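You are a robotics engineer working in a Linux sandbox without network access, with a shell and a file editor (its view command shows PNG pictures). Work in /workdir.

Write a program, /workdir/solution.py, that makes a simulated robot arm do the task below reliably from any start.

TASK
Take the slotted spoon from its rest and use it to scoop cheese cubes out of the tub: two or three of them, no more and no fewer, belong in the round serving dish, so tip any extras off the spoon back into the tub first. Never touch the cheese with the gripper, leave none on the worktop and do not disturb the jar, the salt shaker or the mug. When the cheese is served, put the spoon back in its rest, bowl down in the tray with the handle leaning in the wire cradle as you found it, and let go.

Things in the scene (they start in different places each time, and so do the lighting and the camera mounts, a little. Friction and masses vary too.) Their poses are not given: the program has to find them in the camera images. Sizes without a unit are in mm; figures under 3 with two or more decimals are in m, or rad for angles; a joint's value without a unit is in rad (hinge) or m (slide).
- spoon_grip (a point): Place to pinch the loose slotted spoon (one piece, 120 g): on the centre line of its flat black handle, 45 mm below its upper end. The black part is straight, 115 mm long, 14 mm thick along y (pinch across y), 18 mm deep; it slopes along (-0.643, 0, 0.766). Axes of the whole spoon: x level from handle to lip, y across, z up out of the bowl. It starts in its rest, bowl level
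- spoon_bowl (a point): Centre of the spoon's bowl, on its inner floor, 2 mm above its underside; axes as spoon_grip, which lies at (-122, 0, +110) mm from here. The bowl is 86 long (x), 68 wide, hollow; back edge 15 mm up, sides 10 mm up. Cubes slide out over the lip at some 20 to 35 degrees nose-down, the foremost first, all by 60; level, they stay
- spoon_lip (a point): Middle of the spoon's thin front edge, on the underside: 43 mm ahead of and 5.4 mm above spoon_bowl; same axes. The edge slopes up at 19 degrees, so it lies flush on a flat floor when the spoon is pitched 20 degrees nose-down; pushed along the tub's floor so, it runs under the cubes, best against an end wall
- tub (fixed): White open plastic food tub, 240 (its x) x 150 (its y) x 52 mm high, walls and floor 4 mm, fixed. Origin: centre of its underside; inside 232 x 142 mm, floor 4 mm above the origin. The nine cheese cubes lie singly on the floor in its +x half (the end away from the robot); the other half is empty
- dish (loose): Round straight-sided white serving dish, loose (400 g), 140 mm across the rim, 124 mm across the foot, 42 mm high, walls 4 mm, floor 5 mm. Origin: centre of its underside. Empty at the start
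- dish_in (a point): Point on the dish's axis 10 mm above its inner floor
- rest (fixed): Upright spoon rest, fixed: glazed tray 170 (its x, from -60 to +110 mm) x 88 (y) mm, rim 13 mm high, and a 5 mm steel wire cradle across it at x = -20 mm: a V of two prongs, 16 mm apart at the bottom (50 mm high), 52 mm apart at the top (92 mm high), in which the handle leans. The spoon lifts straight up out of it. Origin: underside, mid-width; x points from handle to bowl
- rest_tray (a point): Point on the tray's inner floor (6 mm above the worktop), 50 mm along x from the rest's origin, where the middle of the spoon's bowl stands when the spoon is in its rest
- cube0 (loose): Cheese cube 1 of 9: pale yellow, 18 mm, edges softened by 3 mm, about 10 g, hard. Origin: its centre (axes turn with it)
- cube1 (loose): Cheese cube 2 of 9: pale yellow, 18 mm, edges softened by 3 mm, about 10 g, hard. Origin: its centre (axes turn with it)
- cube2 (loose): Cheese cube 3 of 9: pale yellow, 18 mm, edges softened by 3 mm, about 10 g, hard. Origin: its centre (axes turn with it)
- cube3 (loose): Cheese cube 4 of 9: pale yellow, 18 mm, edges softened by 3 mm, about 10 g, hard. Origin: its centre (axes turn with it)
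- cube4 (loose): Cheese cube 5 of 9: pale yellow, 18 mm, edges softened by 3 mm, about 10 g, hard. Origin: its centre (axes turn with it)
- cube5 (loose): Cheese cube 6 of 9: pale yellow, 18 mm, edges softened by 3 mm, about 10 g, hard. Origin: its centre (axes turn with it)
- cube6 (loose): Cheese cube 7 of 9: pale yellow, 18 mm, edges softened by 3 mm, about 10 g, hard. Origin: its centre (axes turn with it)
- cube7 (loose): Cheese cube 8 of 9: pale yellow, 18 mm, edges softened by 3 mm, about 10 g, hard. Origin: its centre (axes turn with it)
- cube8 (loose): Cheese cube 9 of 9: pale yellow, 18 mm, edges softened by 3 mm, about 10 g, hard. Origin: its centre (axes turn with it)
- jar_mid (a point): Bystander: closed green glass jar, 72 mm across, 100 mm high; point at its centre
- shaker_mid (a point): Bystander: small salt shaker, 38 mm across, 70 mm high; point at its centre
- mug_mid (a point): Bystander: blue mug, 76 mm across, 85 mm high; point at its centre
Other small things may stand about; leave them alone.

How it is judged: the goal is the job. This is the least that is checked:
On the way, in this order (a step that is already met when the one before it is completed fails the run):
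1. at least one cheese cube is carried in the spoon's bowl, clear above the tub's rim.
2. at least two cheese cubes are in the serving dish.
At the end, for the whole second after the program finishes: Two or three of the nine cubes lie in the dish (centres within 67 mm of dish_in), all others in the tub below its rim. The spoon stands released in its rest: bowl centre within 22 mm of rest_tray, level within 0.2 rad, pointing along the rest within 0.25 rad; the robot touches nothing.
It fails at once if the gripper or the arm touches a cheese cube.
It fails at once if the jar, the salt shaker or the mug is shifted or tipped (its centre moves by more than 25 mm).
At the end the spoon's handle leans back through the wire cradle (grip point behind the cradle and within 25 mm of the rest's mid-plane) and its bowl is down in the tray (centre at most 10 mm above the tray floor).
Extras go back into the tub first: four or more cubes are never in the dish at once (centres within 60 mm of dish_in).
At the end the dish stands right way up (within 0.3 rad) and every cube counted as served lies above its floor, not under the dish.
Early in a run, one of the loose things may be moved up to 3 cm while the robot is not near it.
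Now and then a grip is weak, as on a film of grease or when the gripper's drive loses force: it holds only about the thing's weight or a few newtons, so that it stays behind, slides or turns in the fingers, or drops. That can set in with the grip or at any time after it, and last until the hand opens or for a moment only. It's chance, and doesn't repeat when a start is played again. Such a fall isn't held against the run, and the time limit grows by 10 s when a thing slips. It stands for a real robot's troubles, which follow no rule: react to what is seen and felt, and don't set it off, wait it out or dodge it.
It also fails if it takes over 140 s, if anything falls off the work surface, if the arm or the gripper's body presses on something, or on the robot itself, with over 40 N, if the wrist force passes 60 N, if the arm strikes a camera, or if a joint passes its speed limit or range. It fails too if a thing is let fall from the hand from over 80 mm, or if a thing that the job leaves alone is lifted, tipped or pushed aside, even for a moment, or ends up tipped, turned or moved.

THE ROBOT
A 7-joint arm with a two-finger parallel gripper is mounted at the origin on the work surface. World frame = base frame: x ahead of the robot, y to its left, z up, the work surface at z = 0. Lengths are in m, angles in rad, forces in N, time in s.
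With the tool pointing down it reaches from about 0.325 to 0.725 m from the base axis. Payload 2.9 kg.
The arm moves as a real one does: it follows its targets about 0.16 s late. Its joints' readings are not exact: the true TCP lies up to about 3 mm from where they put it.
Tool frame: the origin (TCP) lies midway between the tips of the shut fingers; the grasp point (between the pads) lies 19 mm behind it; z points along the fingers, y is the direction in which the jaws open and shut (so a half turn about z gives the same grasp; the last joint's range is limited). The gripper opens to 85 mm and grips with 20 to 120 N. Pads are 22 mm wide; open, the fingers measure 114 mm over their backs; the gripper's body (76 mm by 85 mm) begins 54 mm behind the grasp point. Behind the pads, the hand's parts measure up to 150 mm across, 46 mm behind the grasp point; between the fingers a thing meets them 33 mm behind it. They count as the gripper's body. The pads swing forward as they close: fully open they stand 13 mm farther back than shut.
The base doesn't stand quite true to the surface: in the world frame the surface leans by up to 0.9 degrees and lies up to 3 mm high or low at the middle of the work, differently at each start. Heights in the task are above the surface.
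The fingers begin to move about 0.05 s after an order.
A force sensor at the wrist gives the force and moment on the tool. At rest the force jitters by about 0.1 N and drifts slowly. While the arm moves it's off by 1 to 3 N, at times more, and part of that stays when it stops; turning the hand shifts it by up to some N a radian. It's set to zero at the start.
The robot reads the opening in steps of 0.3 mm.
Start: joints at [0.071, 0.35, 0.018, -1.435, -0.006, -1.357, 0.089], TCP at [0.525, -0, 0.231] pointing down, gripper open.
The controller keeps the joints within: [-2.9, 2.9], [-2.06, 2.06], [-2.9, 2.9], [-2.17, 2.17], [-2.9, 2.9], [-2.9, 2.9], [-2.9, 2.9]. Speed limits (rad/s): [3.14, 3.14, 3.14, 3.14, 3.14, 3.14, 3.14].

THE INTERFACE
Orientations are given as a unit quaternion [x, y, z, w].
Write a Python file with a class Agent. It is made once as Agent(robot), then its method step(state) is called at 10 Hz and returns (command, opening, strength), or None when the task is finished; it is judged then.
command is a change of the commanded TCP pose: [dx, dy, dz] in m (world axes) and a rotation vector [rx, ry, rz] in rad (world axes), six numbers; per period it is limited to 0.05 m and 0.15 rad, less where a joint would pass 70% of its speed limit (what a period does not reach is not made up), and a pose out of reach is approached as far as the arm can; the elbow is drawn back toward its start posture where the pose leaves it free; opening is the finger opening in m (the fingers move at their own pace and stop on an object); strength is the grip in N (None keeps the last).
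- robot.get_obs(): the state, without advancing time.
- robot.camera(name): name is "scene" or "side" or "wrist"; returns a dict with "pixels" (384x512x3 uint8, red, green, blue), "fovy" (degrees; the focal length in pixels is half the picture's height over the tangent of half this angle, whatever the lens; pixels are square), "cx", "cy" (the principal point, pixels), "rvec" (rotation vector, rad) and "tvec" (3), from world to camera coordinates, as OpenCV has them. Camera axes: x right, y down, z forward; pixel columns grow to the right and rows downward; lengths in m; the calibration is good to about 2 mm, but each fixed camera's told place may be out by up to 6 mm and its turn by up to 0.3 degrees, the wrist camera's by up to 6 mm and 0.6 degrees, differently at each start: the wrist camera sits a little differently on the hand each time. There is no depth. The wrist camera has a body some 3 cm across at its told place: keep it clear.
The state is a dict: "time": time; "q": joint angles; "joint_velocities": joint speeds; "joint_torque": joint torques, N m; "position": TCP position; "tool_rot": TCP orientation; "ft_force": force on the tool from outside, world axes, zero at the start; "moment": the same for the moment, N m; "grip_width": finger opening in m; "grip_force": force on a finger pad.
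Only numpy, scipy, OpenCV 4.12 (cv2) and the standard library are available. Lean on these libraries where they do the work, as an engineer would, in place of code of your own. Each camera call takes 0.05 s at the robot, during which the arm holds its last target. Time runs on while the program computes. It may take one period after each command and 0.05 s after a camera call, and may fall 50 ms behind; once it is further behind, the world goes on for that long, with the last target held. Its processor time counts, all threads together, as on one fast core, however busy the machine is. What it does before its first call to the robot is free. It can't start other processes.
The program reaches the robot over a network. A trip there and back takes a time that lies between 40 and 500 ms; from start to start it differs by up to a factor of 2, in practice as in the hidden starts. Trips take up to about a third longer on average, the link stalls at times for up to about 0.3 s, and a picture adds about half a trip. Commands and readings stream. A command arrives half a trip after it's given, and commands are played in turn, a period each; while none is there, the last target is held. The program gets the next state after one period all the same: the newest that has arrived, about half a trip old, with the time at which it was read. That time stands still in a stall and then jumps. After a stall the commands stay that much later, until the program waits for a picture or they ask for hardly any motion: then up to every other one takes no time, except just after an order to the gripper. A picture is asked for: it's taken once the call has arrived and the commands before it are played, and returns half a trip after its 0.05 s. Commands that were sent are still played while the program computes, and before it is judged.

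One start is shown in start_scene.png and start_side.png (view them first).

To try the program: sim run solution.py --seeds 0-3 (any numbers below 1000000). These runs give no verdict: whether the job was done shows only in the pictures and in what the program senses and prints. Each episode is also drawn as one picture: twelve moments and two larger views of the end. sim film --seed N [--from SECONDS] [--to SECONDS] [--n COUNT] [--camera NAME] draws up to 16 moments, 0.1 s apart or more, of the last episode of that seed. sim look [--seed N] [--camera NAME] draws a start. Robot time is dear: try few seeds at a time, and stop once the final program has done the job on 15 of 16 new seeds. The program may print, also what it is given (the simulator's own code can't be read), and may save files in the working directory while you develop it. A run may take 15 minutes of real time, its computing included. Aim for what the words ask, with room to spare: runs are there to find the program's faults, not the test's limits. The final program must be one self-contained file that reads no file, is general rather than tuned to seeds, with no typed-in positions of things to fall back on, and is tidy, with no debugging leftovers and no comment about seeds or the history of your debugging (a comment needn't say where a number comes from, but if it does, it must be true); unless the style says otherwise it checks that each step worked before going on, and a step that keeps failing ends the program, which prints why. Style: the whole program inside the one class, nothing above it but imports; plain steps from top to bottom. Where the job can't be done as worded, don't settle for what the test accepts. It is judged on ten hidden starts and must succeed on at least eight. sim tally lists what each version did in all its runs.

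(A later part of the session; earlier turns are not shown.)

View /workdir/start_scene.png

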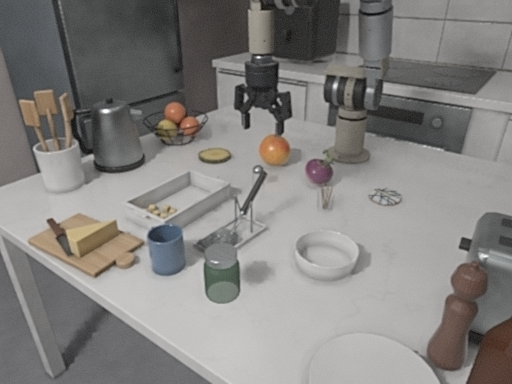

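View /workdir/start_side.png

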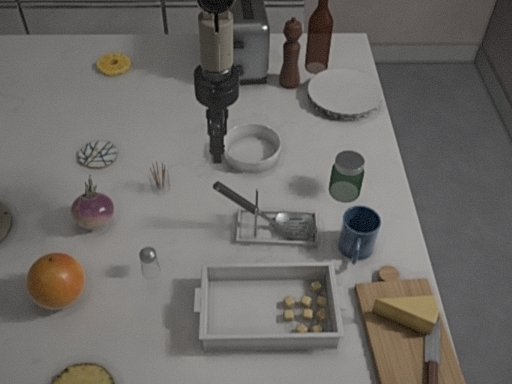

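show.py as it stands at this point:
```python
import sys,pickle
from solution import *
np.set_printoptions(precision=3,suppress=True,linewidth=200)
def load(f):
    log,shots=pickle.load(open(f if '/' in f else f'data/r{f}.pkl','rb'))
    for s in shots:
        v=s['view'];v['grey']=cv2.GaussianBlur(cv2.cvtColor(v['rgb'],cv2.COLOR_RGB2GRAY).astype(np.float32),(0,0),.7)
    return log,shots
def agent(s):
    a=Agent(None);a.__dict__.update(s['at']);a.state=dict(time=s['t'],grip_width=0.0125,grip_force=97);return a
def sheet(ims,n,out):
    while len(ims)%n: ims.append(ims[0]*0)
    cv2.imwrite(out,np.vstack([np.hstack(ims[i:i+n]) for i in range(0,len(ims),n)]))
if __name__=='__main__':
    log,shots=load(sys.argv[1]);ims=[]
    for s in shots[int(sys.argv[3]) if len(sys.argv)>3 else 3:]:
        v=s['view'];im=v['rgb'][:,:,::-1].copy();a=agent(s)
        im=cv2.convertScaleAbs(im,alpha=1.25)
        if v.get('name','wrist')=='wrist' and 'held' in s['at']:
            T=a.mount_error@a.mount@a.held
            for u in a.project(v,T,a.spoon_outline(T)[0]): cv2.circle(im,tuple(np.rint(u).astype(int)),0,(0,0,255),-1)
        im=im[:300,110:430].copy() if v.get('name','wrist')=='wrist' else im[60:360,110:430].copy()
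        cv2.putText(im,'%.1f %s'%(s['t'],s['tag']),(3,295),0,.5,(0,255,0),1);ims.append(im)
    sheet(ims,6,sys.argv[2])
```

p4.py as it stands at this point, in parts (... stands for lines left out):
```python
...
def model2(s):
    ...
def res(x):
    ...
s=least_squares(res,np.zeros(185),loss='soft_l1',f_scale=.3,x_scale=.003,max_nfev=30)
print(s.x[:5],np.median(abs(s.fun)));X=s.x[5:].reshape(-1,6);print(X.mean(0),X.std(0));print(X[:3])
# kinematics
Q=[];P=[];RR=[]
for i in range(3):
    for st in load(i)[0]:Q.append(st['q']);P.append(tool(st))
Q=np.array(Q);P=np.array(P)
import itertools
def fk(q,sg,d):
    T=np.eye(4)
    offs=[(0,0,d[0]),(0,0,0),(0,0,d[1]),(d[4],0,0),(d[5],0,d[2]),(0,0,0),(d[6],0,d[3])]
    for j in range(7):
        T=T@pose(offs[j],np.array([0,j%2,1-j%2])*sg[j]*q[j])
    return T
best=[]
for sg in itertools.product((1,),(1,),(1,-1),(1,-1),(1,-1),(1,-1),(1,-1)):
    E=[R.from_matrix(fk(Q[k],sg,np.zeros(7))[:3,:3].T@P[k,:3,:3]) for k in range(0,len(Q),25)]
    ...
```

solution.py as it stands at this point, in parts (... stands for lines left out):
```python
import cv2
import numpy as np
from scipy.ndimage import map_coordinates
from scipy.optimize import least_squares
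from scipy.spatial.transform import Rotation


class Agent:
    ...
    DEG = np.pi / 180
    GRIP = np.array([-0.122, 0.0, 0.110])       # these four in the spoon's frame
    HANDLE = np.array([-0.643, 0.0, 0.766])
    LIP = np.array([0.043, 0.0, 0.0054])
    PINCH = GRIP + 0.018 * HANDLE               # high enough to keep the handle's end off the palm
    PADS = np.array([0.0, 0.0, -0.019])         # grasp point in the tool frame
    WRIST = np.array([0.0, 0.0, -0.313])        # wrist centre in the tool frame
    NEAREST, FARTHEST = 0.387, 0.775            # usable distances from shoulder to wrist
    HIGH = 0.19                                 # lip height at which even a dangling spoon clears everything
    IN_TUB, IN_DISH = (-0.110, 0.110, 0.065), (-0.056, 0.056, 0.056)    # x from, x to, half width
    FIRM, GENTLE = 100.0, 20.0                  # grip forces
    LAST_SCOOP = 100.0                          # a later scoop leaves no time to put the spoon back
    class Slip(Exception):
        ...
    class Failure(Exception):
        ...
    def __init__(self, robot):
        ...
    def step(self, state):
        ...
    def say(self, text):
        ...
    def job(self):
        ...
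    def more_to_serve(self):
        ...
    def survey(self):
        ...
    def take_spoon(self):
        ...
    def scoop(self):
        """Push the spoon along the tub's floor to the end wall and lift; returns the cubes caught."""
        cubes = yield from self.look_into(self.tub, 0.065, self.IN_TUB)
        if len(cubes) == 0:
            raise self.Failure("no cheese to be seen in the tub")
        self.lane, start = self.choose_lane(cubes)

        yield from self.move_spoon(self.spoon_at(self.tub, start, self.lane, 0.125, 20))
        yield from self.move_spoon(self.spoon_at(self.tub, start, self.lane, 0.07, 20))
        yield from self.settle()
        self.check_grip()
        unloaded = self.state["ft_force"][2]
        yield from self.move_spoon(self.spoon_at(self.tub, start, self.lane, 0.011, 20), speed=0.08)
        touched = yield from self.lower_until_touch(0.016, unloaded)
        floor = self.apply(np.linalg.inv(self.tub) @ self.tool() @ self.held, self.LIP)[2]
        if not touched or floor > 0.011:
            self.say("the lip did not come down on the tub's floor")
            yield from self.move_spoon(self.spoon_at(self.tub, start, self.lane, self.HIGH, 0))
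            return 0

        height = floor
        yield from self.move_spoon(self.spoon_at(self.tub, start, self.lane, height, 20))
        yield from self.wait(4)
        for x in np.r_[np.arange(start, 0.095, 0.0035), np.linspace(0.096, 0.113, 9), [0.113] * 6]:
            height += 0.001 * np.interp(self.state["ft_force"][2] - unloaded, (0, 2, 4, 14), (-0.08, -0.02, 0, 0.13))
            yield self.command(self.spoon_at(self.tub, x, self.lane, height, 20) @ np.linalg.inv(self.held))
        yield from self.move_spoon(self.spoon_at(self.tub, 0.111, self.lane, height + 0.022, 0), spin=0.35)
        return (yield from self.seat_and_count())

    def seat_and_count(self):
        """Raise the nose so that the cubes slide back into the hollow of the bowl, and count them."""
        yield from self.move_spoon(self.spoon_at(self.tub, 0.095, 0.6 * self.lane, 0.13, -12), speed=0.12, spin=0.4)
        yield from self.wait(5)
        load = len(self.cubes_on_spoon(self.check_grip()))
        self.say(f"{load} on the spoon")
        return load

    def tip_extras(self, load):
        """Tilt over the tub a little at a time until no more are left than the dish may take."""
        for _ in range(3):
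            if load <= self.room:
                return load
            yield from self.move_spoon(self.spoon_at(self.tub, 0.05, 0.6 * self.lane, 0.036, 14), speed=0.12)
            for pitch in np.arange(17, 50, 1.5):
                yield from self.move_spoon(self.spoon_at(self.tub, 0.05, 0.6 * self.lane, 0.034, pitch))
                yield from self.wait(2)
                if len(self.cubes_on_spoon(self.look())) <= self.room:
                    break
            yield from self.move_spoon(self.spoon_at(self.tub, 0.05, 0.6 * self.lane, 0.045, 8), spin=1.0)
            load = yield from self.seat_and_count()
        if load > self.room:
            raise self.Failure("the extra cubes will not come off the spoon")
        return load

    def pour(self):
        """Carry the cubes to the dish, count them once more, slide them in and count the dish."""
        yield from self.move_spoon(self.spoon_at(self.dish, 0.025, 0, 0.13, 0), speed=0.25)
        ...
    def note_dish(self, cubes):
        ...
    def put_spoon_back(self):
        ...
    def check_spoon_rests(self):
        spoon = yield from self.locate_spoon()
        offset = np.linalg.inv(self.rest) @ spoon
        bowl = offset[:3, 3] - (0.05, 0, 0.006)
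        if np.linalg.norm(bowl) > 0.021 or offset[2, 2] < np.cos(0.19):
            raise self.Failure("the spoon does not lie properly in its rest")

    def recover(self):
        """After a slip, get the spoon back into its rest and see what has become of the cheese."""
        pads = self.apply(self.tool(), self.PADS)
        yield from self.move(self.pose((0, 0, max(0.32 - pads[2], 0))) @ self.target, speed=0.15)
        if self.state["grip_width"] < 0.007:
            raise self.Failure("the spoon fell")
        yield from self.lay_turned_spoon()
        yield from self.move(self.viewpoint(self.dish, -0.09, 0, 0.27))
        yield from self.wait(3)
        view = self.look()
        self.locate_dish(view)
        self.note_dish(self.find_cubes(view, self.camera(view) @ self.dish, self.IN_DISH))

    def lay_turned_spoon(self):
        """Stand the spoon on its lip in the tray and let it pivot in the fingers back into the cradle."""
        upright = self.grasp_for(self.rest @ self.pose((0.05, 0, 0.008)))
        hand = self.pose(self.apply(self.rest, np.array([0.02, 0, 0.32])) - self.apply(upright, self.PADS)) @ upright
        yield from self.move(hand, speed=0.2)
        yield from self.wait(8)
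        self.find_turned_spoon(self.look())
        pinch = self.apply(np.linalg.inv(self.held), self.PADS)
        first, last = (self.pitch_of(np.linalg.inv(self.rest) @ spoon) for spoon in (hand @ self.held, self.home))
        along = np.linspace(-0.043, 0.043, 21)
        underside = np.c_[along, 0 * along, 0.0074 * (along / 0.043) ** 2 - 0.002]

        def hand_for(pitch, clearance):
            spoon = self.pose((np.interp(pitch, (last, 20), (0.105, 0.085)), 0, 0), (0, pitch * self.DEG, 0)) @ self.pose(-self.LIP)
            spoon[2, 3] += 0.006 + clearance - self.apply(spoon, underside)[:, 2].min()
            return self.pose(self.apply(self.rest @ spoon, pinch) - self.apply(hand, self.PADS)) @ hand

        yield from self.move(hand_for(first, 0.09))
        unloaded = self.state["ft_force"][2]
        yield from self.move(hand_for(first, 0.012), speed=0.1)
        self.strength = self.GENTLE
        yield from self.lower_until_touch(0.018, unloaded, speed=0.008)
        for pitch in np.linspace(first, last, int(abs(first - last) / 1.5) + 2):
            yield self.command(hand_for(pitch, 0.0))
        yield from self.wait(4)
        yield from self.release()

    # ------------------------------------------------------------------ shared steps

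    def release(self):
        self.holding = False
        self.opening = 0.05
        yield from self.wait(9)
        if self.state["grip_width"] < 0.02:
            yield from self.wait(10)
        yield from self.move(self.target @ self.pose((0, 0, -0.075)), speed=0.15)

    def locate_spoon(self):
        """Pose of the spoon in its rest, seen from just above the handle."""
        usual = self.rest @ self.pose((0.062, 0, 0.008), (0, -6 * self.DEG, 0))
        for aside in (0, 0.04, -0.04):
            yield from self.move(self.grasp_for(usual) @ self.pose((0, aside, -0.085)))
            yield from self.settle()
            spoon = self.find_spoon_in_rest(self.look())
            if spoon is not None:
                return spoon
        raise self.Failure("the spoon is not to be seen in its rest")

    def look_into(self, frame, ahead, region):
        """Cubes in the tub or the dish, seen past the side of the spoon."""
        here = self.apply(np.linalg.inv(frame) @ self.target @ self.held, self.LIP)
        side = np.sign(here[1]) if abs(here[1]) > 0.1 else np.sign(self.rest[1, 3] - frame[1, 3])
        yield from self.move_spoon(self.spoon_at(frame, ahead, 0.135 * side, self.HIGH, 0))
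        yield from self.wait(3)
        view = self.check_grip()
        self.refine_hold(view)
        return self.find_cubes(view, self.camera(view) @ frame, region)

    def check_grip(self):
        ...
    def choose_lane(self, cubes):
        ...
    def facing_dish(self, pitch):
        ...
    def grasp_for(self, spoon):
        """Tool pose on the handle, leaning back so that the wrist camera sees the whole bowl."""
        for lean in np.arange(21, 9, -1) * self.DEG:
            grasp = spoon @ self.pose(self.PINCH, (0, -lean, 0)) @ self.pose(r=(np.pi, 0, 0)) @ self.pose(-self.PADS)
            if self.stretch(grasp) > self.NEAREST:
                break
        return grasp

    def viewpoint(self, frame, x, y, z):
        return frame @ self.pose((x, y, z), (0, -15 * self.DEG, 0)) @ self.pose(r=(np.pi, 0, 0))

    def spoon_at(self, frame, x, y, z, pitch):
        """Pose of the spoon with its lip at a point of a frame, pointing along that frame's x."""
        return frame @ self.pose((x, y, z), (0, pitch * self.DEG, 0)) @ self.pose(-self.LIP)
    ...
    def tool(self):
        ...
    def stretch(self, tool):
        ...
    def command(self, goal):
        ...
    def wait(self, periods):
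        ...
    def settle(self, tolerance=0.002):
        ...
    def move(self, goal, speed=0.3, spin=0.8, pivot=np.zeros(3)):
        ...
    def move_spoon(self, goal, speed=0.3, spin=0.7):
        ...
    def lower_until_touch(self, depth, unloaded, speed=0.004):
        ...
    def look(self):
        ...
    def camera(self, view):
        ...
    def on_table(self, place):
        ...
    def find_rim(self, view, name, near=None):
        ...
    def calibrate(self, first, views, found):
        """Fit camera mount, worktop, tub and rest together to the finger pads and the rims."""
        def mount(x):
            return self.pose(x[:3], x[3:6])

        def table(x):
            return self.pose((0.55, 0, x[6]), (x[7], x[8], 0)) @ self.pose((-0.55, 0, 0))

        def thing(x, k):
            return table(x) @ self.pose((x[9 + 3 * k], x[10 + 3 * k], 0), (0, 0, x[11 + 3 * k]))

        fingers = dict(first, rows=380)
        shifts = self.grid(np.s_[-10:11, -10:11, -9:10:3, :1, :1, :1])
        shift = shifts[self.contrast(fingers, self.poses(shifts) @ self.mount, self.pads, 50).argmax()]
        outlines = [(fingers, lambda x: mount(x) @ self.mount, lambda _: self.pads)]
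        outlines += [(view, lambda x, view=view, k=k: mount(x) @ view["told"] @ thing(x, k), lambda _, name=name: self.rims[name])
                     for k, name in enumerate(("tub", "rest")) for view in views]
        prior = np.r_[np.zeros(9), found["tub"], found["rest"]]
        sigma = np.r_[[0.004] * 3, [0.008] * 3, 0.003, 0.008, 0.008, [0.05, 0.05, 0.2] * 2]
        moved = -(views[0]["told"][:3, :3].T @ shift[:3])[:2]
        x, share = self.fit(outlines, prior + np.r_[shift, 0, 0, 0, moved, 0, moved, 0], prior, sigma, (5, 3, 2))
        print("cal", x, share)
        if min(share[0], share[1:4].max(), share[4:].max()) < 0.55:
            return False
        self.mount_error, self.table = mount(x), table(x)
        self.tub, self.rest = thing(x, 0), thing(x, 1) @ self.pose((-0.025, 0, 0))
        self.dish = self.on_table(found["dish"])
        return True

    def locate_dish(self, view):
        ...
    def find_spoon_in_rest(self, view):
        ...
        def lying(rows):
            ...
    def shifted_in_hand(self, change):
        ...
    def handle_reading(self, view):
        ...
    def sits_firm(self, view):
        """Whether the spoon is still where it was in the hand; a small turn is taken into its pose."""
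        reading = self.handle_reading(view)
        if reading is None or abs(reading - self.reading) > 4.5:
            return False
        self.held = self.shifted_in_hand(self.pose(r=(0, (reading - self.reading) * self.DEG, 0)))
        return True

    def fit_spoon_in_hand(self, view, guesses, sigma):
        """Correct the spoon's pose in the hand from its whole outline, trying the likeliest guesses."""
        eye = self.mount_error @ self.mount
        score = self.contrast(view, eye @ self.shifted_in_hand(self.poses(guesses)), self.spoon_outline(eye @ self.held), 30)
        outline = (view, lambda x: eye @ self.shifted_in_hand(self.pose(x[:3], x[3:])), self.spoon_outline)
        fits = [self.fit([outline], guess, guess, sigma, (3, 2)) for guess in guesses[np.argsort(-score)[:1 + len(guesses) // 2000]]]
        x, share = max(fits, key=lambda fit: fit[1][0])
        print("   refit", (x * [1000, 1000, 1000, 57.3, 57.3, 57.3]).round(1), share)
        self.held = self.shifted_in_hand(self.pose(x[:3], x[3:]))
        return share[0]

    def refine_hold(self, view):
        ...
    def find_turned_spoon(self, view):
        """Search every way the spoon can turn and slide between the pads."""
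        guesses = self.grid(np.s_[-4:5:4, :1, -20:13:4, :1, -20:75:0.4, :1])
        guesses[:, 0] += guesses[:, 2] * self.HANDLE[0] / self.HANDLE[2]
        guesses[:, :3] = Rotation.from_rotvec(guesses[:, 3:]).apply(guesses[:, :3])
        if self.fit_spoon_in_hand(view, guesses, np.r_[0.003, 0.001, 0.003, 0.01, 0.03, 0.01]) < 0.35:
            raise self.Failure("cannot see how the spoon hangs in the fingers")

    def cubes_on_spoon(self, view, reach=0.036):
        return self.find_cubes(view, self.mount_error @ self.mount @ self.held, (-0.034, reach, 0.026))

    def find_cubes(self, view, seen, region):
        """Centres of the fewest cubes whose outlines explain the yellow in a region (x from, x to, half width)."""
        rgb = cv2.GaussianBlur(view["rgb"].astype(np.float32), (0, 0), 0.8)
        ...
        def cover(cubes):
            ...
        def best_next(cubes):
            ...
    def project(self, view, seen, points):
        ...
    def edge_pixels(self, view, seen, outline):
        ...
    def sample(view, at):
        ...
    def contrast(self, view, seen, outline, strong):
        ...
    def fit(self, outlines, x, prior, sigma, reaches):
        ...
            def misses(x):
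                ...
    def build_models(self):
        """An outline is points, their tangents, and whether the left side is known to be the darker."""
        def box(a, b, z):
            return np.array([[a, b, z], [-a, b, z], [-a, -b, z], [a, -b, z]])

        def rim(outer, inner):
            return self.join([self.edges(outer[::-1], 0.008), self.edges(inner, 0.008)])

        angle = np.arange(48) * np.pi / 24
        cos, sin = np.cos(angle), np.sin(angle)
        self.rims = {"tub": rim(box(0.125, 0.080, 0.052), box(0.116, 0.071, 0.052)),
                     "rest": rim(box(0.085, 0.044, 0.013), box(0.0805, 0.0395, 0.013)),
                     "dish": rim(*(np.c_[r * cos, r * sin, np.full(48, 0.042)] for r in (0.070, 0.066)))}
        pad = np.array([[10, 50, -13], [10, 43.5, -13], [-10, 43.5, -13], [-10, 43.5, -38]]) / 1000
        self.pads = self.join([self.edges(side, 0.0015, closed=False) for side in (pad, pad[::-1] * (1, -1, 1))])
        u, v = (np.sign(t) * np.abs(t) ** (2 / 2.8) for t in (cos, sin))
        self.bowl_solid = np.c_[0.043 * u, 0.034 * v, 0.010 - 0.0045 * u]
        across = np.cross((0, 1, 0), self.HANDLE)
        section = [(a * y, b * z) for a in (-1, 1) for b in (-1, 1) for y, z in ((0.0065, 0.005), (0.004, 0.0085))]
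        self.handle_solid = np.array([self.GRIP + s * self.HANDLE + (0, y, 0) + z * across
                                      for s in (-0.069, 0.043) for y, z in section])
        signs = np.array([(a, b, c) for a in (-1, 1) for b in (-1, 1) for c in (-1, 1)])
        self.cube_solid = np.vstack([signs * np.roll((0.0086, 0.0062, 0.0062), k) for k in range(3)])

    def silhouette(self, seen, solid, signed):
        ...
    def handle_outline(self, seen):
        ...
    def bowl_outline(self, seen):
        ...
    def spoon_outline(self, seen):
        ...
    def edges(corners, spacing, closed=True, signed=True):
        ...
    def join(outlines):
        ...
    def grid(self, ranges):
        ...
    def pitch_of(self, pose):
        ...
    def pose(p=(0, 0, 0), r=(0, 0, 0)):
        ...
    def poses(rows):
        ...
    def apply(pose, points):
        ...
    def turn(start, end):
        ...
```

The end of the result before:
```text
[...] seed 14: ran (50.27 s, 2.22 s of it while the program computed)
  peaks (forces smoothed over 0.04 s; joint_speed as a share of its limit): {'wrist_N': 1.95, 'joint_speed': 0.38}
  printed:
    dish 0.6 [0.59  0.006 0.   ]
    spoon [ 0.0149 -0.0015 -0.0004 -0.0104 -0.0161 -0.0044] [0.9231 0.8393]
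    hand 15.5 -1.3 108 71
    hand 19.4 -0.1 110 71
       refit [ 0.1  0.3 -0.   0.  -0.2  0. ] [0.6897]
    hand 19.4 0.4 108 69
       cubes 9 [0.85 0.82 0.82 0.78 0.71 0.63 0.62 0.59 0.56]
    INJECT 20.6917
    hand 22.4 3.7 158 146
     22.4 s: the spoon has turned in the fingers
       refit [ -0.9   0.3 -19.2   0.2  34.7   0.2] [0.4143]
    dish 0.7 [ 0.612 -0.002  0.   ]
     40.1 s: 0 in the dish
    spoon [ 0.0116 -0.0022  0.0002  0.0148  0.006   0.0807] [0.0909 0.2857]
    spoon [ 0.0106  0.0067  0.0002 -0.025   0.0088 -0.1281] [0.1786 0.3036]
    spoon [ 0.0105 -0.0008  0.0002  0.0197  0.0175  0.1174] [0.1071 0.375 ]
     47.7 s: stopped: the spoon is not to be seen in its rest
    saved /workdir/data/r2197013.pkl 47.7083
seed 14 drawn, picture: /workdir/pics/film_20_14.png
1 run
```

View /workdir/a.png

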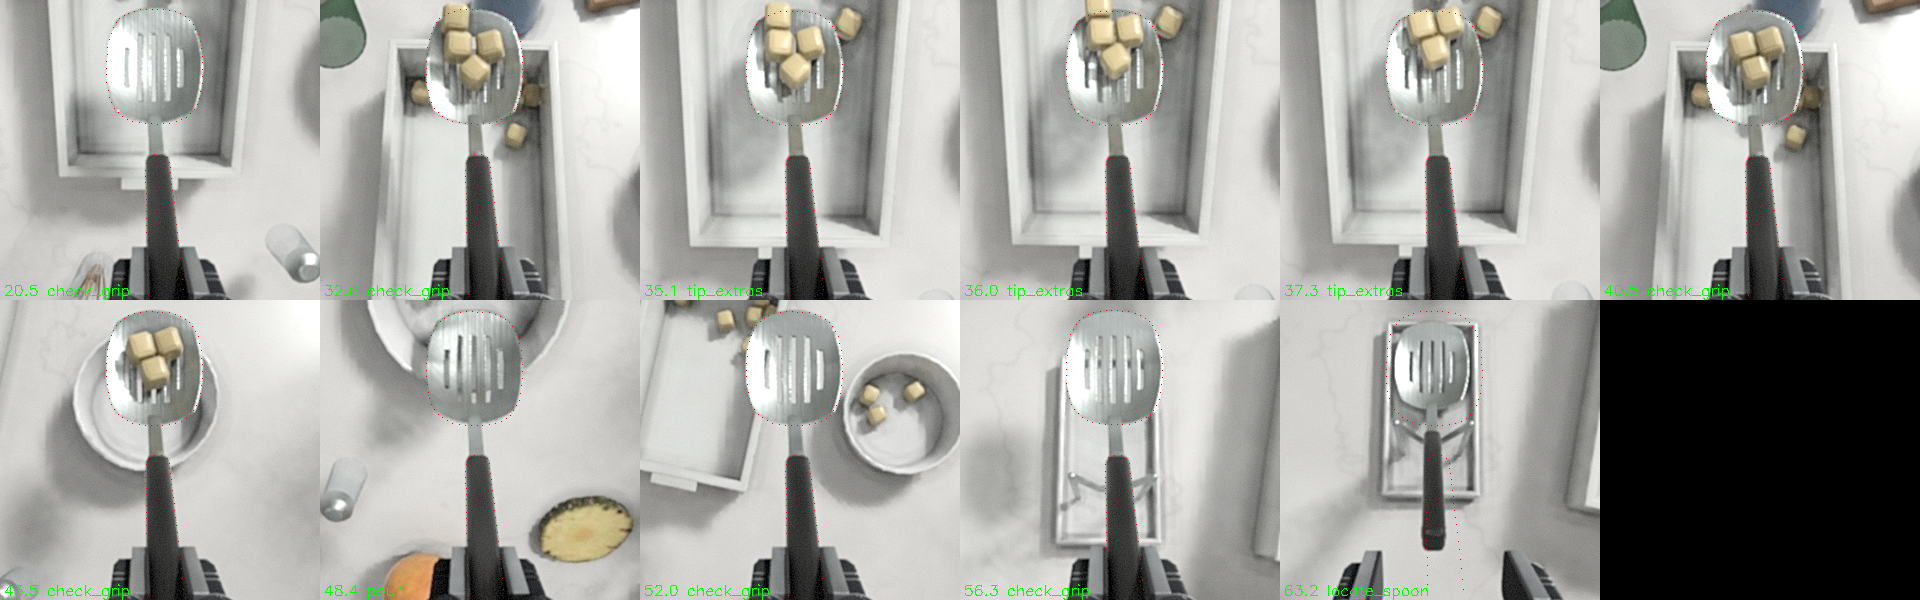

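```bash
cd /workdir; . ./mk.sh; mk "(None,'scoop',1.0,0.01393,99)"; sim run dev.py --seeds 15 | grep -v -E "^ +(\[|tub|rest|cal|lane)" | cut -c1-220
```

View /workdir/pics/film_20_14.png

```text
seed 15: ran (84.17 s, 1.85 s of it while the program computed)
  peaks (forces smoothed over 0.04 s; joint_speed as a share of its limit): {'wrist_N': 13.44, 'joint_speed': 0.4}
  printed:
    dish 0.6 [0.588 0.024 0.   ]
    spoon [ 0.0144 -0.0011 -0.0001 -0.0068 -0.0245 -0.0038] [0.9038 0.8214]
    hand 15.1 0.4 93 59
    INJECT 17.4917
    hand 19.1 -9.4 109 94
     19.1 s: the spoon has turned in the fingers
       refit [  4.5   0.2 -23.6   0.   36.8   0.1] [0.443]
    dish 0.65 [0.608 0.028 0.   ]
     35.7 s: 0 in the dish
    spoon [ 0.0145 -0.0022 -0.0001 -0.0038 -0.0269 -0.0185] [0.8846 0.8929]
    hand 43.5 0.2 95 60
    hand 47.5 0.0 97 64
       refit [ 0.   0.6 -0.  -0.   0.3 -0.1] [0.7614]
    hand 47.5 -0.3 98 64
       cubes 9 [0.76 0.73 0.68 0.61 0.57 0.52 0.49 0.47 0.46]
    hand 50.2 0.0 108 65
    hand 61.7 0.1 117 74
       cubes 3 [0.95 0.75 0.61 0.  ]
     61.7 s: 3 on the spoon
    hand 64.5 -0.1 100 62
       cubes 3 [0.99 0.73 0.63 0.  ]
    dish 0.43 [0.61  0.028 0.   ]
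    hand 72.3 0.0 105 67
       refit [-0.1  0.2 -0.  -0.1  0.1 -0.1] [0.7159]
    hand 72.3 -0.1 105 66
       cubes 3 [ 0.85  0.75  0.63 -0.  ]
     72.3 s: 3 in the dish
    hand 75.3 0.0 96 58
    spoon [ 0.0144 -0.0024 -0.0001 -0.0052 -0.0267 -0.0227] [0.9808 0.8571]
     81.9 s: done: 3 cubes served, spoon back in its rest
    saved /workdir/data/r2198545.pkl 81.9
seed 15 drawn, picture: /workdir/pics/film_21_15.png
1 run
```

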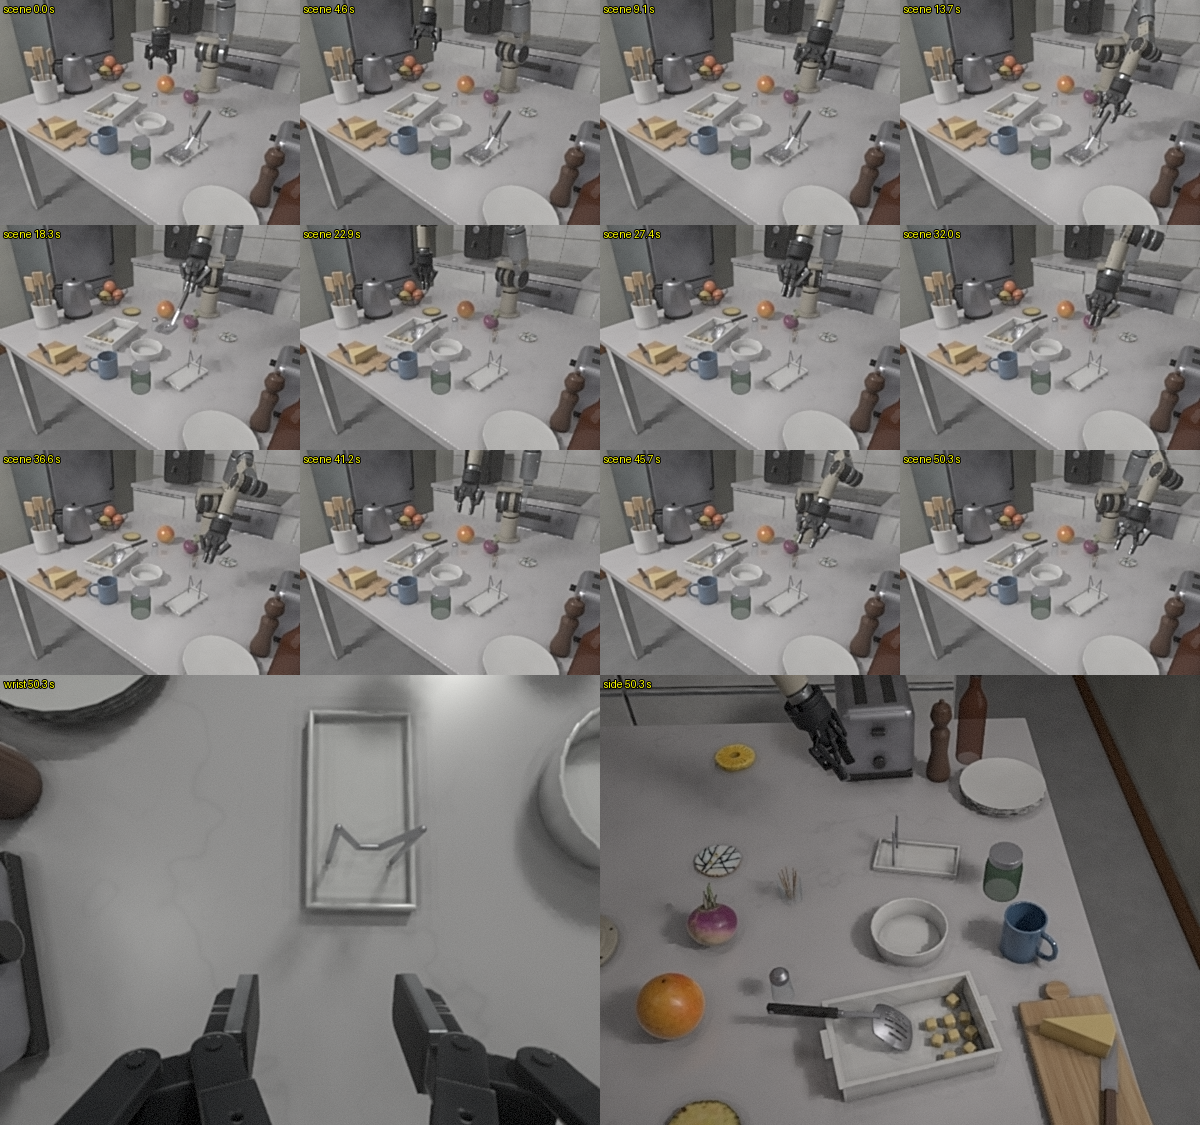

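```bash
cd /workdir; sim film --seed 15 --from 17 --to 34 --n 16 --camera side; python3 - <<'E'
from show import *
log,shots=load('2198545');ims=[]
for k,s in enumerate(shots):
    if s['tag']=='lay_turned_spoon':break
for s,h in ((shots[k-1],None),(shots[k],shots[k+1]['at']['held'])):
    a=agent(s);v=s['view'];im=cv2.resize(v['rgb'][:,:,::-1],None,fx=2,fy=2,interpolation=cv2.INTER_CUBIC)
    if h is not None:
        T=a.mount_error@a.mount@h
        for u in a.project(v,T,a.spoon_outline(T)[0]): cv2.circle(im,tuple(np.rint(2*u+.5).astype(int)),1,(0,0,255),-1)
    ims.append(im[:,200:900])
sheet(ims,2,'a.png')
print([(round(s['time'],1),round(s['grip_force'],1),s['ft_force'].round(0).tolist(),s['moment'].round(2).tolist()) for s in log if 17<s['time']<33][::4])
E
```

View /workdir/a.png

View /workdir/pics/part_0_15.png

```text
picture: /workdir/pics/part_1_15.png
[(17.0, 97.2, [-0.0, -0.0, 1.0], [-0.08, 0.4, 0.01]), (17.4, 97.2, [-1.0, -1.0, -0.0], [-0.11, 0.41, -0.02]), (17.8, 97.2, [0.0, -1.0, -0.0], [-0.03, 0.41, -0.01]), (18.2, 4.2, [-0.0, -1.0, -1.0], [0.03, 0.4, -0.0]), (18.6, 4.2, [-1.0, -0.0, -0.0], [0.06, 0.33, 0.0]), (19.0, 4.2, [-0.0, -0.0, -1.0], [0.09, 0.33, 0.01]), (19.9, 4.2, [-0.0, -0.0, -0.0], [0.07, 0.3, 0.0]), (20.3, 4.2, [0.0, 0.0, -0.0], [0.1, 0.31, 0.01]), (20.7, 4.2, [-0.0, 0.0, 0.0], [0.13, 0.3, 0.02]), (21.1, 4.2, [0.0, -1.0, -1.0], [0.07, 0.33, 0.02]), (21.5, 4.2, [-0.0, 0.0, -1.0], [0.05, 0.32, 0.0]), (21.9, 4.2, [-0.0, -1.0, -1.0], [0.01, 0.31, 0.0]), (22.3, 4.2, [0.0, -1.0, 1.0], [-0.04, 0.32, -0.0]), (22.7, 4.2, [-0.0, -1.0, -0.0], [-0.05, 0.3, 0.02]), (23.1, 4.2, [0.0, -0.0, 0.0], [-0.06, 0.3, -0.01]), (23.5, 4.2, [-0.0, -0.0, -0.0], [-0.08, 0.32, 0.0]), (24.5, 4.2, [-0.0, -0.0, -0.0], [-0.05, 0.31, 0.02]), (24.9, 4.2, [0.0, -1.0, 0.0], [-0.06, 0.34, 0.01]), (25.3, 4.2, [-1.0, -0.0, 0.0], [-0.05, 0.3, 0.0]), (25.7, 4.2, [-0.0, -1.0, -1.0], [-0.06, 0.31, 0.0]), (26.1, 4.2, [-0.0, -0.0, 0.0], [-0.05, 0.32, 0.0]), (26.5, 4.2, [-0.0, -1.0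, 0.0], [-0.05, 0.31, 0.01]), (26.9, 4.2, [0.0, -0.0, 0.0], [-0.07, 0.31, 0.01]), (27.3, 4.2, [-0.0, -0.0, 0.0], [-0.04, 0.32, 0.01]), (27.7, 4.2, [-0.0, 0.0, 0.0], [-0.07, 0.32, 0.0]), (28.1, 4.2, [-0.0, -0.0, 0.0], [-0.05, 0.32, 0.0]), (28.5, 4.2, [-0.0, -0.0, 0.0], [-0.06, 0.3, 0.02]), (28.9, 4.2, [-0.0, -0.0, -0.0], [-0.05, 0.3, 0.01]), (29.3, 4.2, [1.0, -0.0, -0.0], [-0.06, 0.22, -0.02]), (29.7, 4.2, [0.0, -1.0, 0.0], [-0.03, 0.31, 0.0]), (30.1, 4.2, [1.0, -0.0, 0.0], [0.03, 0.11, 0.04]), (30.5, 4.2, [1.0, -0.0, 0.0], [0.04, 0.08, 0.03]), (30.9, 4.2, [1.0, -1.0, 1.0], [-0.03, 0.06, -0.01]), (31.3, 4.2, [1.0, -0.0, 1.0], [-0.03, 0.05, 0.0]), (31.7, 4.2, [1.0, -0.0, 1.0], [-0.01, 0.03, 0.01]), (32.1, 4.1, [1.0, -0.0, 1.0], [-0.03, 0.01, 0.0]), (32.5, 4.1, [1.0, -0.0, 1.0], [-0.01, 0.01, 0.02]), (32.9, 0.0, [-0.0, -0.0, 1.0], [-0.05, 0.22, 0.01])]
```

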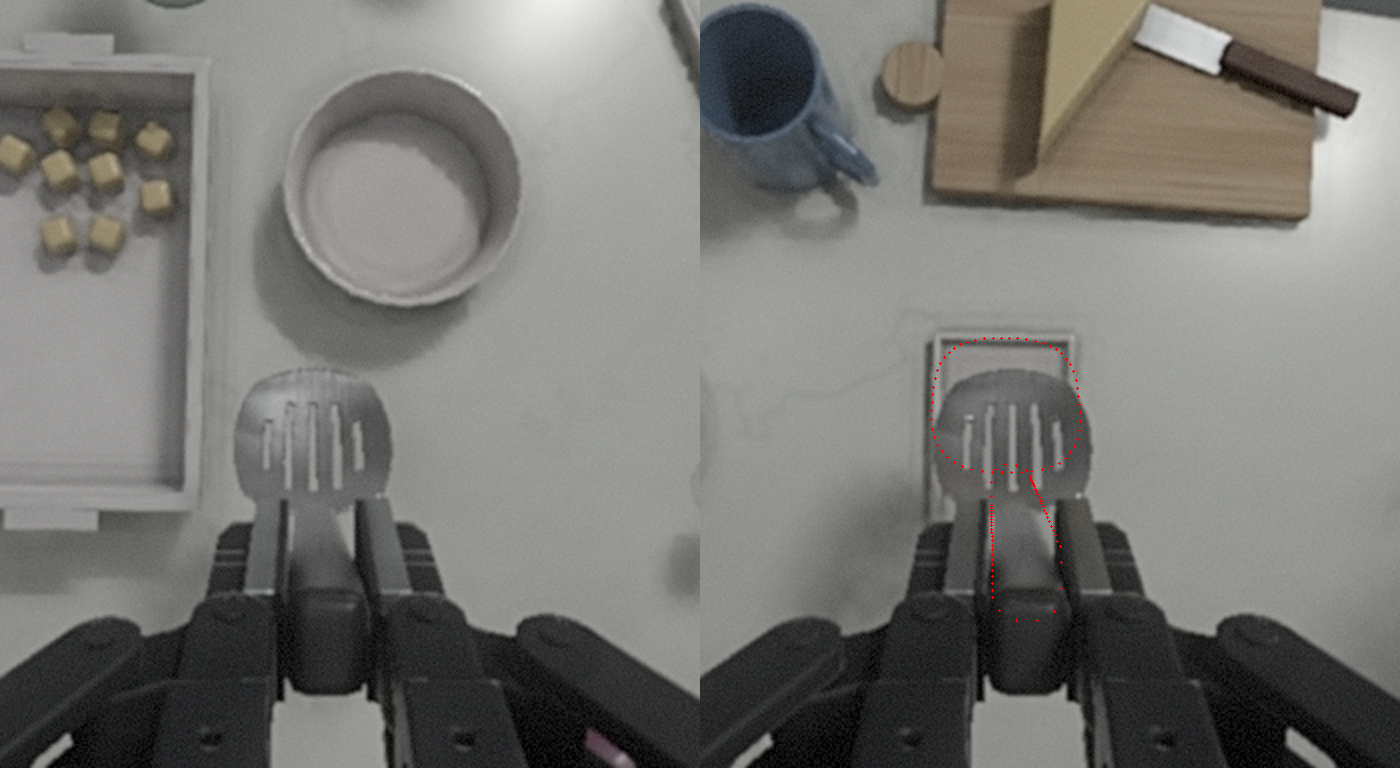

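```text
The path /workdir/pics/part_0_15.png does not exist. Please provide a valid path.
```

```bash
cd /workdir; python3 - <<'E'
s=open('solution.py').read()
def sub(a,b,new):
    global s
    i=s.index(a);j=s.index(b,i);s=s[:i]+new+s[j:]
def rep(a,b):
    global s
    assert s.count(a)==1,(a,s.count(a));s=s.replace(a,b)
sub("    def recover(","    def lay_turned_spoon(",'''    def recover(self):
        """After a slip, get the spoon back into its rest and see what has become of the cheese."""
        pads = self.apply(self.target, self.PADS)
        yield from self.move(self.pose((0, 0, max(0.32 - pads[2], 0))) @ self.target, speed=0.15)
        if self.holding:
            yield from self.lay_turned_spoon()
        else:
            yield from self.fetch_fallen_spoon()
        yield from self.move(self.viewpoint(self.dish, -0.08, 0, 0.27))
        yield from self.settle(0.003)
        view = self.look()
        self.locate_dish(view)
        self.note_dish(self.find_cubes(view, self.camera(view) @ self.dish, self.IN_DISH))

''')
sub("""        upright = self.grasp_for(""","""        pinch = self.apply(np.linalg.inv(self.held)""","""        views = []
        for x in (-0.07, 0.02):
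            hand = self.rest @ self.pose((x, 0, 0.31), (0, -20 * self.DEG, 0)) @ self.pose(r=(np.pi, 0, 0))
            yield from self.move(hand, speed=0.2)
            yield from self.settle()
            views.append(self.look())
        self.find_turned_spoon(views)
""")
rep("""        yield from self.wait(4)
        yield from self.release()

""","""        yield from self.wait(4)
        yield from self.release()

    def fetch_fallen_spoon(self):
        \"\"\"Find the spoon wherever it lies, pick it up as it allows and set it in its rest.\"\"\"
        self.opening = 0.085
        middle, views = np.clip(self.target[1, 3], -0.15, 0.15), []
        for aside in (-0.12, 0, 0.12):
            yield from self.move(self.viewpoint(np.eye(4), 0.44 + 0.3 * abs(aside), middle + aside, 0.41))
            yield from self.wait(4)
            views.append(self.look())
        spoon = self.find_fallen_spoon(views)
        if np.linalg.norm(spoon[:3, 3] - self.home[:3, 3]) < 0.005 and np.linalg.norm(self.turn(spoon, self.home)) < 0.05:
            return
        grasp, self.held = self.free_grasp(spoon)
        self.opening, self.strength = 0.032, self.GENTLE
        yield from self.move(self.pose((0, 0, 0.1)) @ grasp @ self.pose((0, 0, -0.06)))
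        yield from self.move(grasp @ self.pose((0, 0, -0.06)))
        yield from self.settle()
        yield from self.move(grasp, speed=0.06)
        yield from self.settle()
        self.opening = 0.0
        yield from self.wait(8)
        self.strength, self.holding = self.FIRM, True
        yield from self.move(self.pose((0, 0, 0.17)) @ grasp, speed=0.12)
        yield from self.move_spoon(self.pose((0.02, 0, 0.13)) @ self.home, speed=0.2)
        yield from self.move_spoon(self.pose((0, 0, 0.06)) @ self.home)
        yield from self.settle()
        unloaded = self.state["ft_force"][2]
        yield from self.move_spoon(self.pose((0, 0, 0.018)) @ self.home, speed=0.05)
        yield from self.lower_until_touch(0.028, unloaded, speed=0.006)
        yield from self.release()
        yield from self.move(self.pose((0, 0, 0.06)) @ self.target)

""")
rep("""        usual = self.rest @ self.pose((0.062, 0, 0.008), (0, -6 * self.DEG, 0))
        for aside in (0, 0.04, -0.04):
            yield from self.move(self.grasp_for(usual) @""","""        for aside in (0, 0.04):
            yield from self.move(self.grasp_for(self.home) @""")
rep("""raise self.Failure("the spoon is not to be seen in its rest")""","""raise self.Slip("the spoon does not lie in its rest")""")
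rep("""raise self.Failure("the spoon does not lie properly in its rest")""","""raise self.Slip("the spoon lies askew in its rest")""")
rep("""        self.dish = self.on_table(found["dish"])
""","""        self.dish = self.on_table(found["dish"])
        self.home = self.rest @ self.pose((0.062, 0, 0.008), (0, -6 * self.DEG, 0))     # until the spoon is seen close up
""")
rep("""    def viewpoint(""",'''    def free_grasp(self, spoon):
        """The most upright grasp on a fallen spoon that keeps the hand clear; also the spoon's pose in the hand."""
        hand = np.array([(a * x, b * y, z) for a in (-1, 0, 1) for b in (-1, 1)
                         for x, y, z in ((0.011, 0.016, 0), (0.011, 0.024, 0), (0.014, 0.036, -0.03), (0.02, 0.066, -0.065))])
        end = self.GRIP + 0.045 * self.HANDLE
        options = []
        for along, lean, roll in itertools.product((0.018, 0, -0.015), range(-55, 21, 5), (0, -15, 15, -30, 30)):
            pinch = self.pose(self.GRIP + along * self.HANDLE)
            hold = self.pose(r=(0, -lean * self.DEG, 0)) @ self.pose(r=(np.pi, 0, 0)) @ self.pose(-self.PADS)
            grasp, held = spoon @ pinch @ self.pose(r=roll * self.DEG * self.HANDLE) @ hold, np.linalg.inv(pinch @ hold)
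            if (grasp[2, 2] < -0.6 and self.NEAREST < self.stretch(grasp) < self.FARTHEST
                    and self.apply(held, end)[2] > -0.048 and self.clear(self.apply(grasp, hand))):
                options.append((abs(roll) * 0.02 + grasp[2, 2], grasp, held))
        if not options:
            raise self.Failure("the spoon has fallen so that it cannot be picked up")
        print("grasp", min(options, key=lambda option: option[0]))
        return min(options, key=lambda option: option[0])[1:]

    def clear(self, points):
        """Whether points keep above the worktop, the tub with its cheese, the dish and the rest."""
        tub, dish, rest = (self.apply(np.linalg.inv(frame), points) for frame in (self.tub, self.dish, self.rest))
        floor = np.select([(np.abs(tub[:, :2]) < (0.108, 0.063)).all(1), (np.abs(tub[:, :2]) < (0.14, 0.085)).all(1),
                           np.linalg.norm(dish[:, :2], axis=1) < 0.076,
                           (np.abs(rest[:, :2] + (0.02, 0)) < (0.01, 0.04)).all(1),
                           (np.abs(rest[:, :2] - (0.025, 0)) < (0.09, 0.05)).all(1)],
                          [0.03, 0.055, 0.045, 0.097, 0.016], 0.003)
        return (tub[:, 2] > floor).all()

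    def viewpoint(''')
sub("    def fit_spoon_in_hand(","    def cubes_on_spoon(",'''    def fit_spoon_in_hand(self, views, shape, guesses, sigma):
        """Correct the spoon's pose in the hand from an outline of it, starting from the likeliest guess."""
        eye = self.mount_error @ self.mount
        seen = eye @ self.shifted_in_hand(self.poses(guesses))
        guess = guesses[sum(self.contrast(view, seen, shape(eye @ self.held), 30) for view in views).argmax()]
        outlines = [(view, lambda x: eye @ self.shifted_in_hand(self.pose(x[:3], x[3:])), shape) for view in views]
        x, share = self.fit(outlines, guess, guess, sigma, (3, 2))
        print("   refit", (x * [1000, 1000, 1000, 57.3, 57.3, 57.3]).round(1), share)
        self.held = self.shifted_in_hand(self.pose(x[:3], x[3:]))
        return share.mean()

    def refine_hold(self, view):
        hand_at_home = self.home @ np.linalg.inv(self.held)
        guesses = self.grid(np.s_[:1, :1, :1, :1, -3:3.1:0.2, :1])
        self.fit_spoon_in_hand([view], self.spoon_outline, guesses, np.r_[0.0005, 0.0005, 0.0002, 0.005, 0.01, 0.005])
        self.home = hand_at_home @ self.held
        self.reading = self.handle_reading(view) or 0.0

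    def find_turned_spoon(self, views):
        """Search every way the spoon can turn and slide between the pads."""
        guesses = self.grid(np.s_[:1, -3:4:1.5, -24:13:4, :1, -20:75:0.4, :1])
        guesses[:, 0] = guesses[:, 2] * self.HANDLE[0] / self.HANDLE[2]
        guesses[:, :3] = Rotation.from_rotvec(guesses[:, 3:]).apply(guesses[:, :3])
        if self.fit_spoon_in_hand(views, self.bowl_outline, guesses, np.r_[0.003, 0.001, 0.003, 0.01, 0.03, 0.01]) < 0.4:
            raise self.Failure("cannot see how the spoon hangs in the fingers")

    def dark_bars(self, views):
        """Centres and directions of handle-sized bars in space that are dark in every view, best first."""
        cell, corner = 0.004, np.array([0.32, -0.40, 0.004])
        voxels = corner + cell * np.moveaxis(np.mgrid[:110, :200, :38], 0, -1)
        dark = np.inf
        for view in views:
            matt = cv2.morphologyEx(view["grey"], cv2.MORPH_OPEN, np.ones((5, 5)))
            depth = cv2.GaussianBlur(1 - matt / cv2.morphologyEx(matt, cv2.MORPH_CLOSE, np.ones((21, 21))), (0, 0), 2)
            depth[view["rows"]:] = 0
            at = self.project(view, self.camera(view), voxels.reshape(110, -1, 3)).astype(np.float32)
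            dark = np.minimum(dark, cv2.remap(depth, at, None, cv2.INTER_LINEAR).reshape(voxels.shape[:3]))
        centres = voxels.reshape(-1, 3)[np.argsort(-dark, axis=None)[:4000:8]]
        heading, slope = (np.mgrid[0:360:8, 0:57:8].reshape(2, -1) * self.DEG)
        ways = np.c_[np.cos(heading) * np.cos(slope), np.sin(heading) * np.cos(slope), np.sin(slope)]
        bars = centres[:, None, None] + ways[:, None] * np.linspace(-0.05, 0.05, 9)[:, None]
        score = map_coordinates(dark, np.moveaxis((bars - corner) / cell, -1, 0), order=1).mean(-1)
        for _ in range(4):
            k, way = np.unravel_index(score.argmax(), score.shape)
            print("bar", centres[k], ways[way], score.max())
            yield centres[k], ways[way]
            score[np.linalg.norm(centres - centres[k], axis=1) < 0.03] = 0

    def find_fallen_spoon(self, views):
        """Fit the handle to a dark bar, then turn the spoon about it until the bowl fits too."""
        middle = self.pose(self.GRIP - 0.013 * self.HANDLE)

        def refined(guess, shapes, reaches):
            def spoon(x):
                return guess @ middle @ self.pose(x[:3], x[3:]) @ np.linalg.inv(middle)

            outlines = [(view, lambda x, view=view: self.camera(view) @ spoon(x), shape) for shape in shapes for view in views]
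            x, share = self.fit(outlines, np.zeros(6), np.zeros(6), np.repeat((0.01, 0.1), 3), reaches)
            return spoon(x), share.reshape(len(shapes), -1).mean(1)

        ends = self.poses(self.grid(np.s_[:1, :1, :1, :1, 0:181:180, :1]))
        rolls = self.poses(np.array([np.r_[slide * self.HANDLE, roll * self.DEG * self.HANDLE]
                                     for slide in np.arange(-4, 5) * 0.002 for roll in range(0, 360, 3)]))
        for centre, way in self.dark_bars(views):
            guess = self.pose(centre, Rotation.align_vectors([way], [self.HANDLE])[0].as_rotvec()) @ np.linalg.inv(middle)
            guess, _ = refined(guess, [self.handle_outline], (9, 6, 3))
            spoons = (guess @ middle @ ends[:, None] @ rolls @ np.linalg.inv(middle)).reshape(-1, 4, 4)
            spoons = spoons[self.apply(np.linalg.inv(self.table) @ spoons, self.bowl_solid)[..., 2].min(1) > -0.008]
            if len(spoons):
                score = sum(self.contrast(view, self.camera(view) @ spoons, self.bowl_rim, 30) for view in views)
                spoon, share = refined(spoons[score.argmax()], [self.handle_outline, self.bowl_outline], (4, 3, 2))
                print("fallen", spoon, share)
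                if share[0] > 0.55 and share[1] > 0.4:
                    return spoon
        raise self.Failure("the spoon has fallen and is not to be seen")

''')
rep("""        across = np.cross((0, 1, 0), self.HANDLE)
        section""","""        self.bowl_rim = self.edges(self.bowl_solid, 0.005, signed=False)
        across = np.cross((0, 1, 0), self.HANDLE)
        section""")
rep("import cv2\n","import itertools\n\nimport cv2\n")
rep("0.095, 0.6 * self.lane, 0.13, -12","0.085, 0.6 * self.lane, 0.13, -12")
open('solution.py','w').write(s)
E
cat > off5.py <<'E'
from show import *
log,shots=load('2198545')
for k,s in enumerate(shots):
    if s['tag']=='lay_turned_spoon':break
a=agent(s);a.find_turned_spoon([shots[k-1]['view'],s['view']])
log,shots=load('2197013')
for k,s in enumerate(shots):
    if s['tag']=='lay_turned_spoon':break
a=agent(s);a.find_turned_spoon([shots[k-1]['view'],s['view']])
E
python3 off5.py 2>&1 | tail -4
. ./mk.sh; mk "(None,'seat_and_count',0.1,0.0150,0.7)"; sim run dev.py --seeds 16 | grep -v -E "^ +(tub|rest|cal|lane|hand)" | cut -c1-220;  mk "(None,'put_spoon_back',0.3,0.0150,0.7)"; sim run dev.py --seeds 17 | grep -v -E "^ +(tub|rest|cal|lane|hand)" | cut -c1-220
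```

```text
               ~~~~~~~~~~~~~~~~~~~^^^^^^^^^^^^^^^^^^^^^^^^^^^^^^^^
  File "/workdir/solution.py", line 626, in find_turned_spoon
    raise self.Failure("cannot see how the spoon hangs in the fingers")
solution.Agent.Failure: cannot see how the spoon hangs in the fingers
seed 16: ran (114.44 s, 2.49 s of it while the program computed)
  peaks (forces smoothed over 0.04 s; joint_speed as a share of its limit): {'wrist_N': 13.75, 'joint_speed': 0.43}
  printed:
    dish 0.58 [ 0.586 -0.25   0.   ]
    spoon [ 0.0152 -0.0012  0.     -0.0068 -0.0131 -0.0072] [0.9804 0.7857]
     15.8 s: the spoon has turned in the fingers
       refit [ 2.4 -0.  -5.2 -0.1 10.9 -0.1] [0.8393 0.8929]
    dish 0.69 [ 0.596 -0.254  0.   ]
     32.1 s: 0 in the dish
    spoon [ 0.0152  0.0004 -0.     -0.0062 -0.0133  0.0177] [0.9615 0.6964]
       refit [ 0.2  0.3 -0.   0.  -0.1  0. ] [0.7674]
       cubes 9 [0.84 0.83 0.8  0.76 0.72 0.67 0.6  0.52 0.31]
     [ 0.01   -0.0485 -0.0155 -0.0485  0.0115 -0.017  -0.0185  0.0145  0.055 ]]
    INJECT 56.2917
     57.5 s: the spoon left the fingers
    bar [0.484 0.04  0.052] [-0.9589  0.0671  0.2756] 0.38231957
    fallen [[ 0.8781  0.0963 -0.4687  0.629 ]
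     [-0.0908  0.9953  0.0345  0.0229]
     [ 0.4698  0.0123  0.8827  0.0197]
     [ 0.      0.      0.      1.    ]] [0.9524 0.7083]
    grasp (np.float64(-0.9993296454923825), array([[ 0.9948, -0.0963, -0.0331,  0.4836],
           [-0.0959, -0.9953,  0.0155,  0.0368],
           [-0.0345, -0.0123, -0.9993,  0.0348],
           [ 0.    ,  0.    ,  0.    ,  1.    ]]), array([[ 0.866 ,  0.    , -0.5   ,  0.1466],
           [ 0.    , -1.    ,  0.    , -0.    ],
           [-0.5   , -0.    , -0.866 ,  0.0101],
           [ 0.    ,  0.    ,  0.    ,  1.    ]]))
    dish 0.67 [ 0.596 -0.254  0.   ]
     84.3 s: 0 in the dish
    spoon [ 0.015   0.0001  0.0001 -0.0041 -0.0147  0.0107] [0.9423 0.7857]
       refit [ 0.2  0.2 -0.   0.   0.2  0. ] [0.7442]
       cubes 6 [0.91 0.82 0.73 0.74 0.54 0.37 0.26]
     [-0.0275 -0.0485 -0.0485 -0.0275 -0.0215 -0.014 ]]
    101.4 s: the lip did not come down on the tub's floor
    spoon [ 0.0159  0.0003 -0.     -0.0024 -0.0113  0.0123] [0.9231 0.7143]
    112.1 s: stopped: the dish holds 0 cubes and there is no way left to mend that
    saved /workdir/data/r2202007.pkl 112.0833
seed 16 drawn, picture: /workdir/pics/film_22_16.png
1 run
seed 17: ran (61.18 s, 1.9 s of it while the program computed)
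  peaks (forces smoothed over 0.04 s; joint_speed as a share of its limit): {'wrist_N': 15.5, 'joint_speed': 0.39}
  printed:
    dish 0.64 [ 0.61  -0.012  0.   ]
    spoon [ 0.014  -0.0025 -0.0005 -0.0089 -0.0282  0.0005] [0.9231 0.6429]
       refit [-0.2  0.4 -0.  -0.1  0.5 -0.1] [0.6477]
       cubes 9 [0.98 0.91 0.89 0.89 0.89 0.73 0.71 0.67 0.63]
     [ 0.013   0.0445 -0.014  -0.0155  0.0145 -0.014   0.016  -0.056  -0.0455]]
       cubes 3 [0.99 0.93 0.59 0.03]
     36.8 s: 3 on the spoon
       cubes 3 [ 0.94  0.91  0.51 -0.  ]
    dish 0.44 [ 0.612 -0.034  0.   ]
       refit [-0.1  0.1 -0.  -0.1  0.1 -0.1] [0.6364]
       cubes 3 [ 0.76  0.67  0.62 -0.04]
     48.4 s: 3 in the dish
    INJECT 49.6917
     51.1 s: the spoon left the fingers
    bar [ 0.644 -0.156  0.044] [-0.5624  0.7199  0.4067] 0.60168207
    fallen [[-0.2403  0.8043  0.5434  0.57  ]
     [ 0.8712  0.4257 -0.2447 -0.0393]
     [-0.4282  0.4146 -0.803   0.0693]
     [ 0.      0.      0.      1.    ]] [0.8214 0.3869]
    bar [ 0.66  -0.176  0.028] [-0.5624  0.7199  0.4067] 0.560863
    fallen [[-0.2787  0.8157  0.507   0.5739]
     [ 0.833   0.468  -0.2951 -0.0452]
     [-0.4779  0.3401 -0.8099  0.0629]
     [ 0.      0.      0.      1.    ]] [0.7679 0.369 ]
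    bar [ 0.66  -0.188  0.056] [-0.5    0.866  0.   ] 0.4858631
    fallen [[-0.4643 -0.8503  0.2478  0.585 ]
     [ 0.5333 -0.4918 -0.6883 -0.0537]
     [ 0.7072 -0.1874  0.6818  0.054 ]
     [ 0.      0.      0.      1.    ]] [0.5119 0.381 ]
    bar [ 0.644 -0.168  0.072] [ 0.4005 -0.8211  0.4067] 0.45701277
    fallen [[-0.4705 -0.8681  0.1582  0.5819]
     [ 0.7423 -0.4863 -0.4609 -0.0397]
     [ 0.4771 -0.0995  0.8732  0.0226]
     [ 0.      0.      0.      1.    ]] [0.4602 0.3512]
     58.0 s: stopped: the spoon has fallen and is not to be seen
    saved /workdir/data/r2203040.pkl 58.0167
seed 17 drawn, picture: /workdir/pics/film_23_17.png
1 run
```

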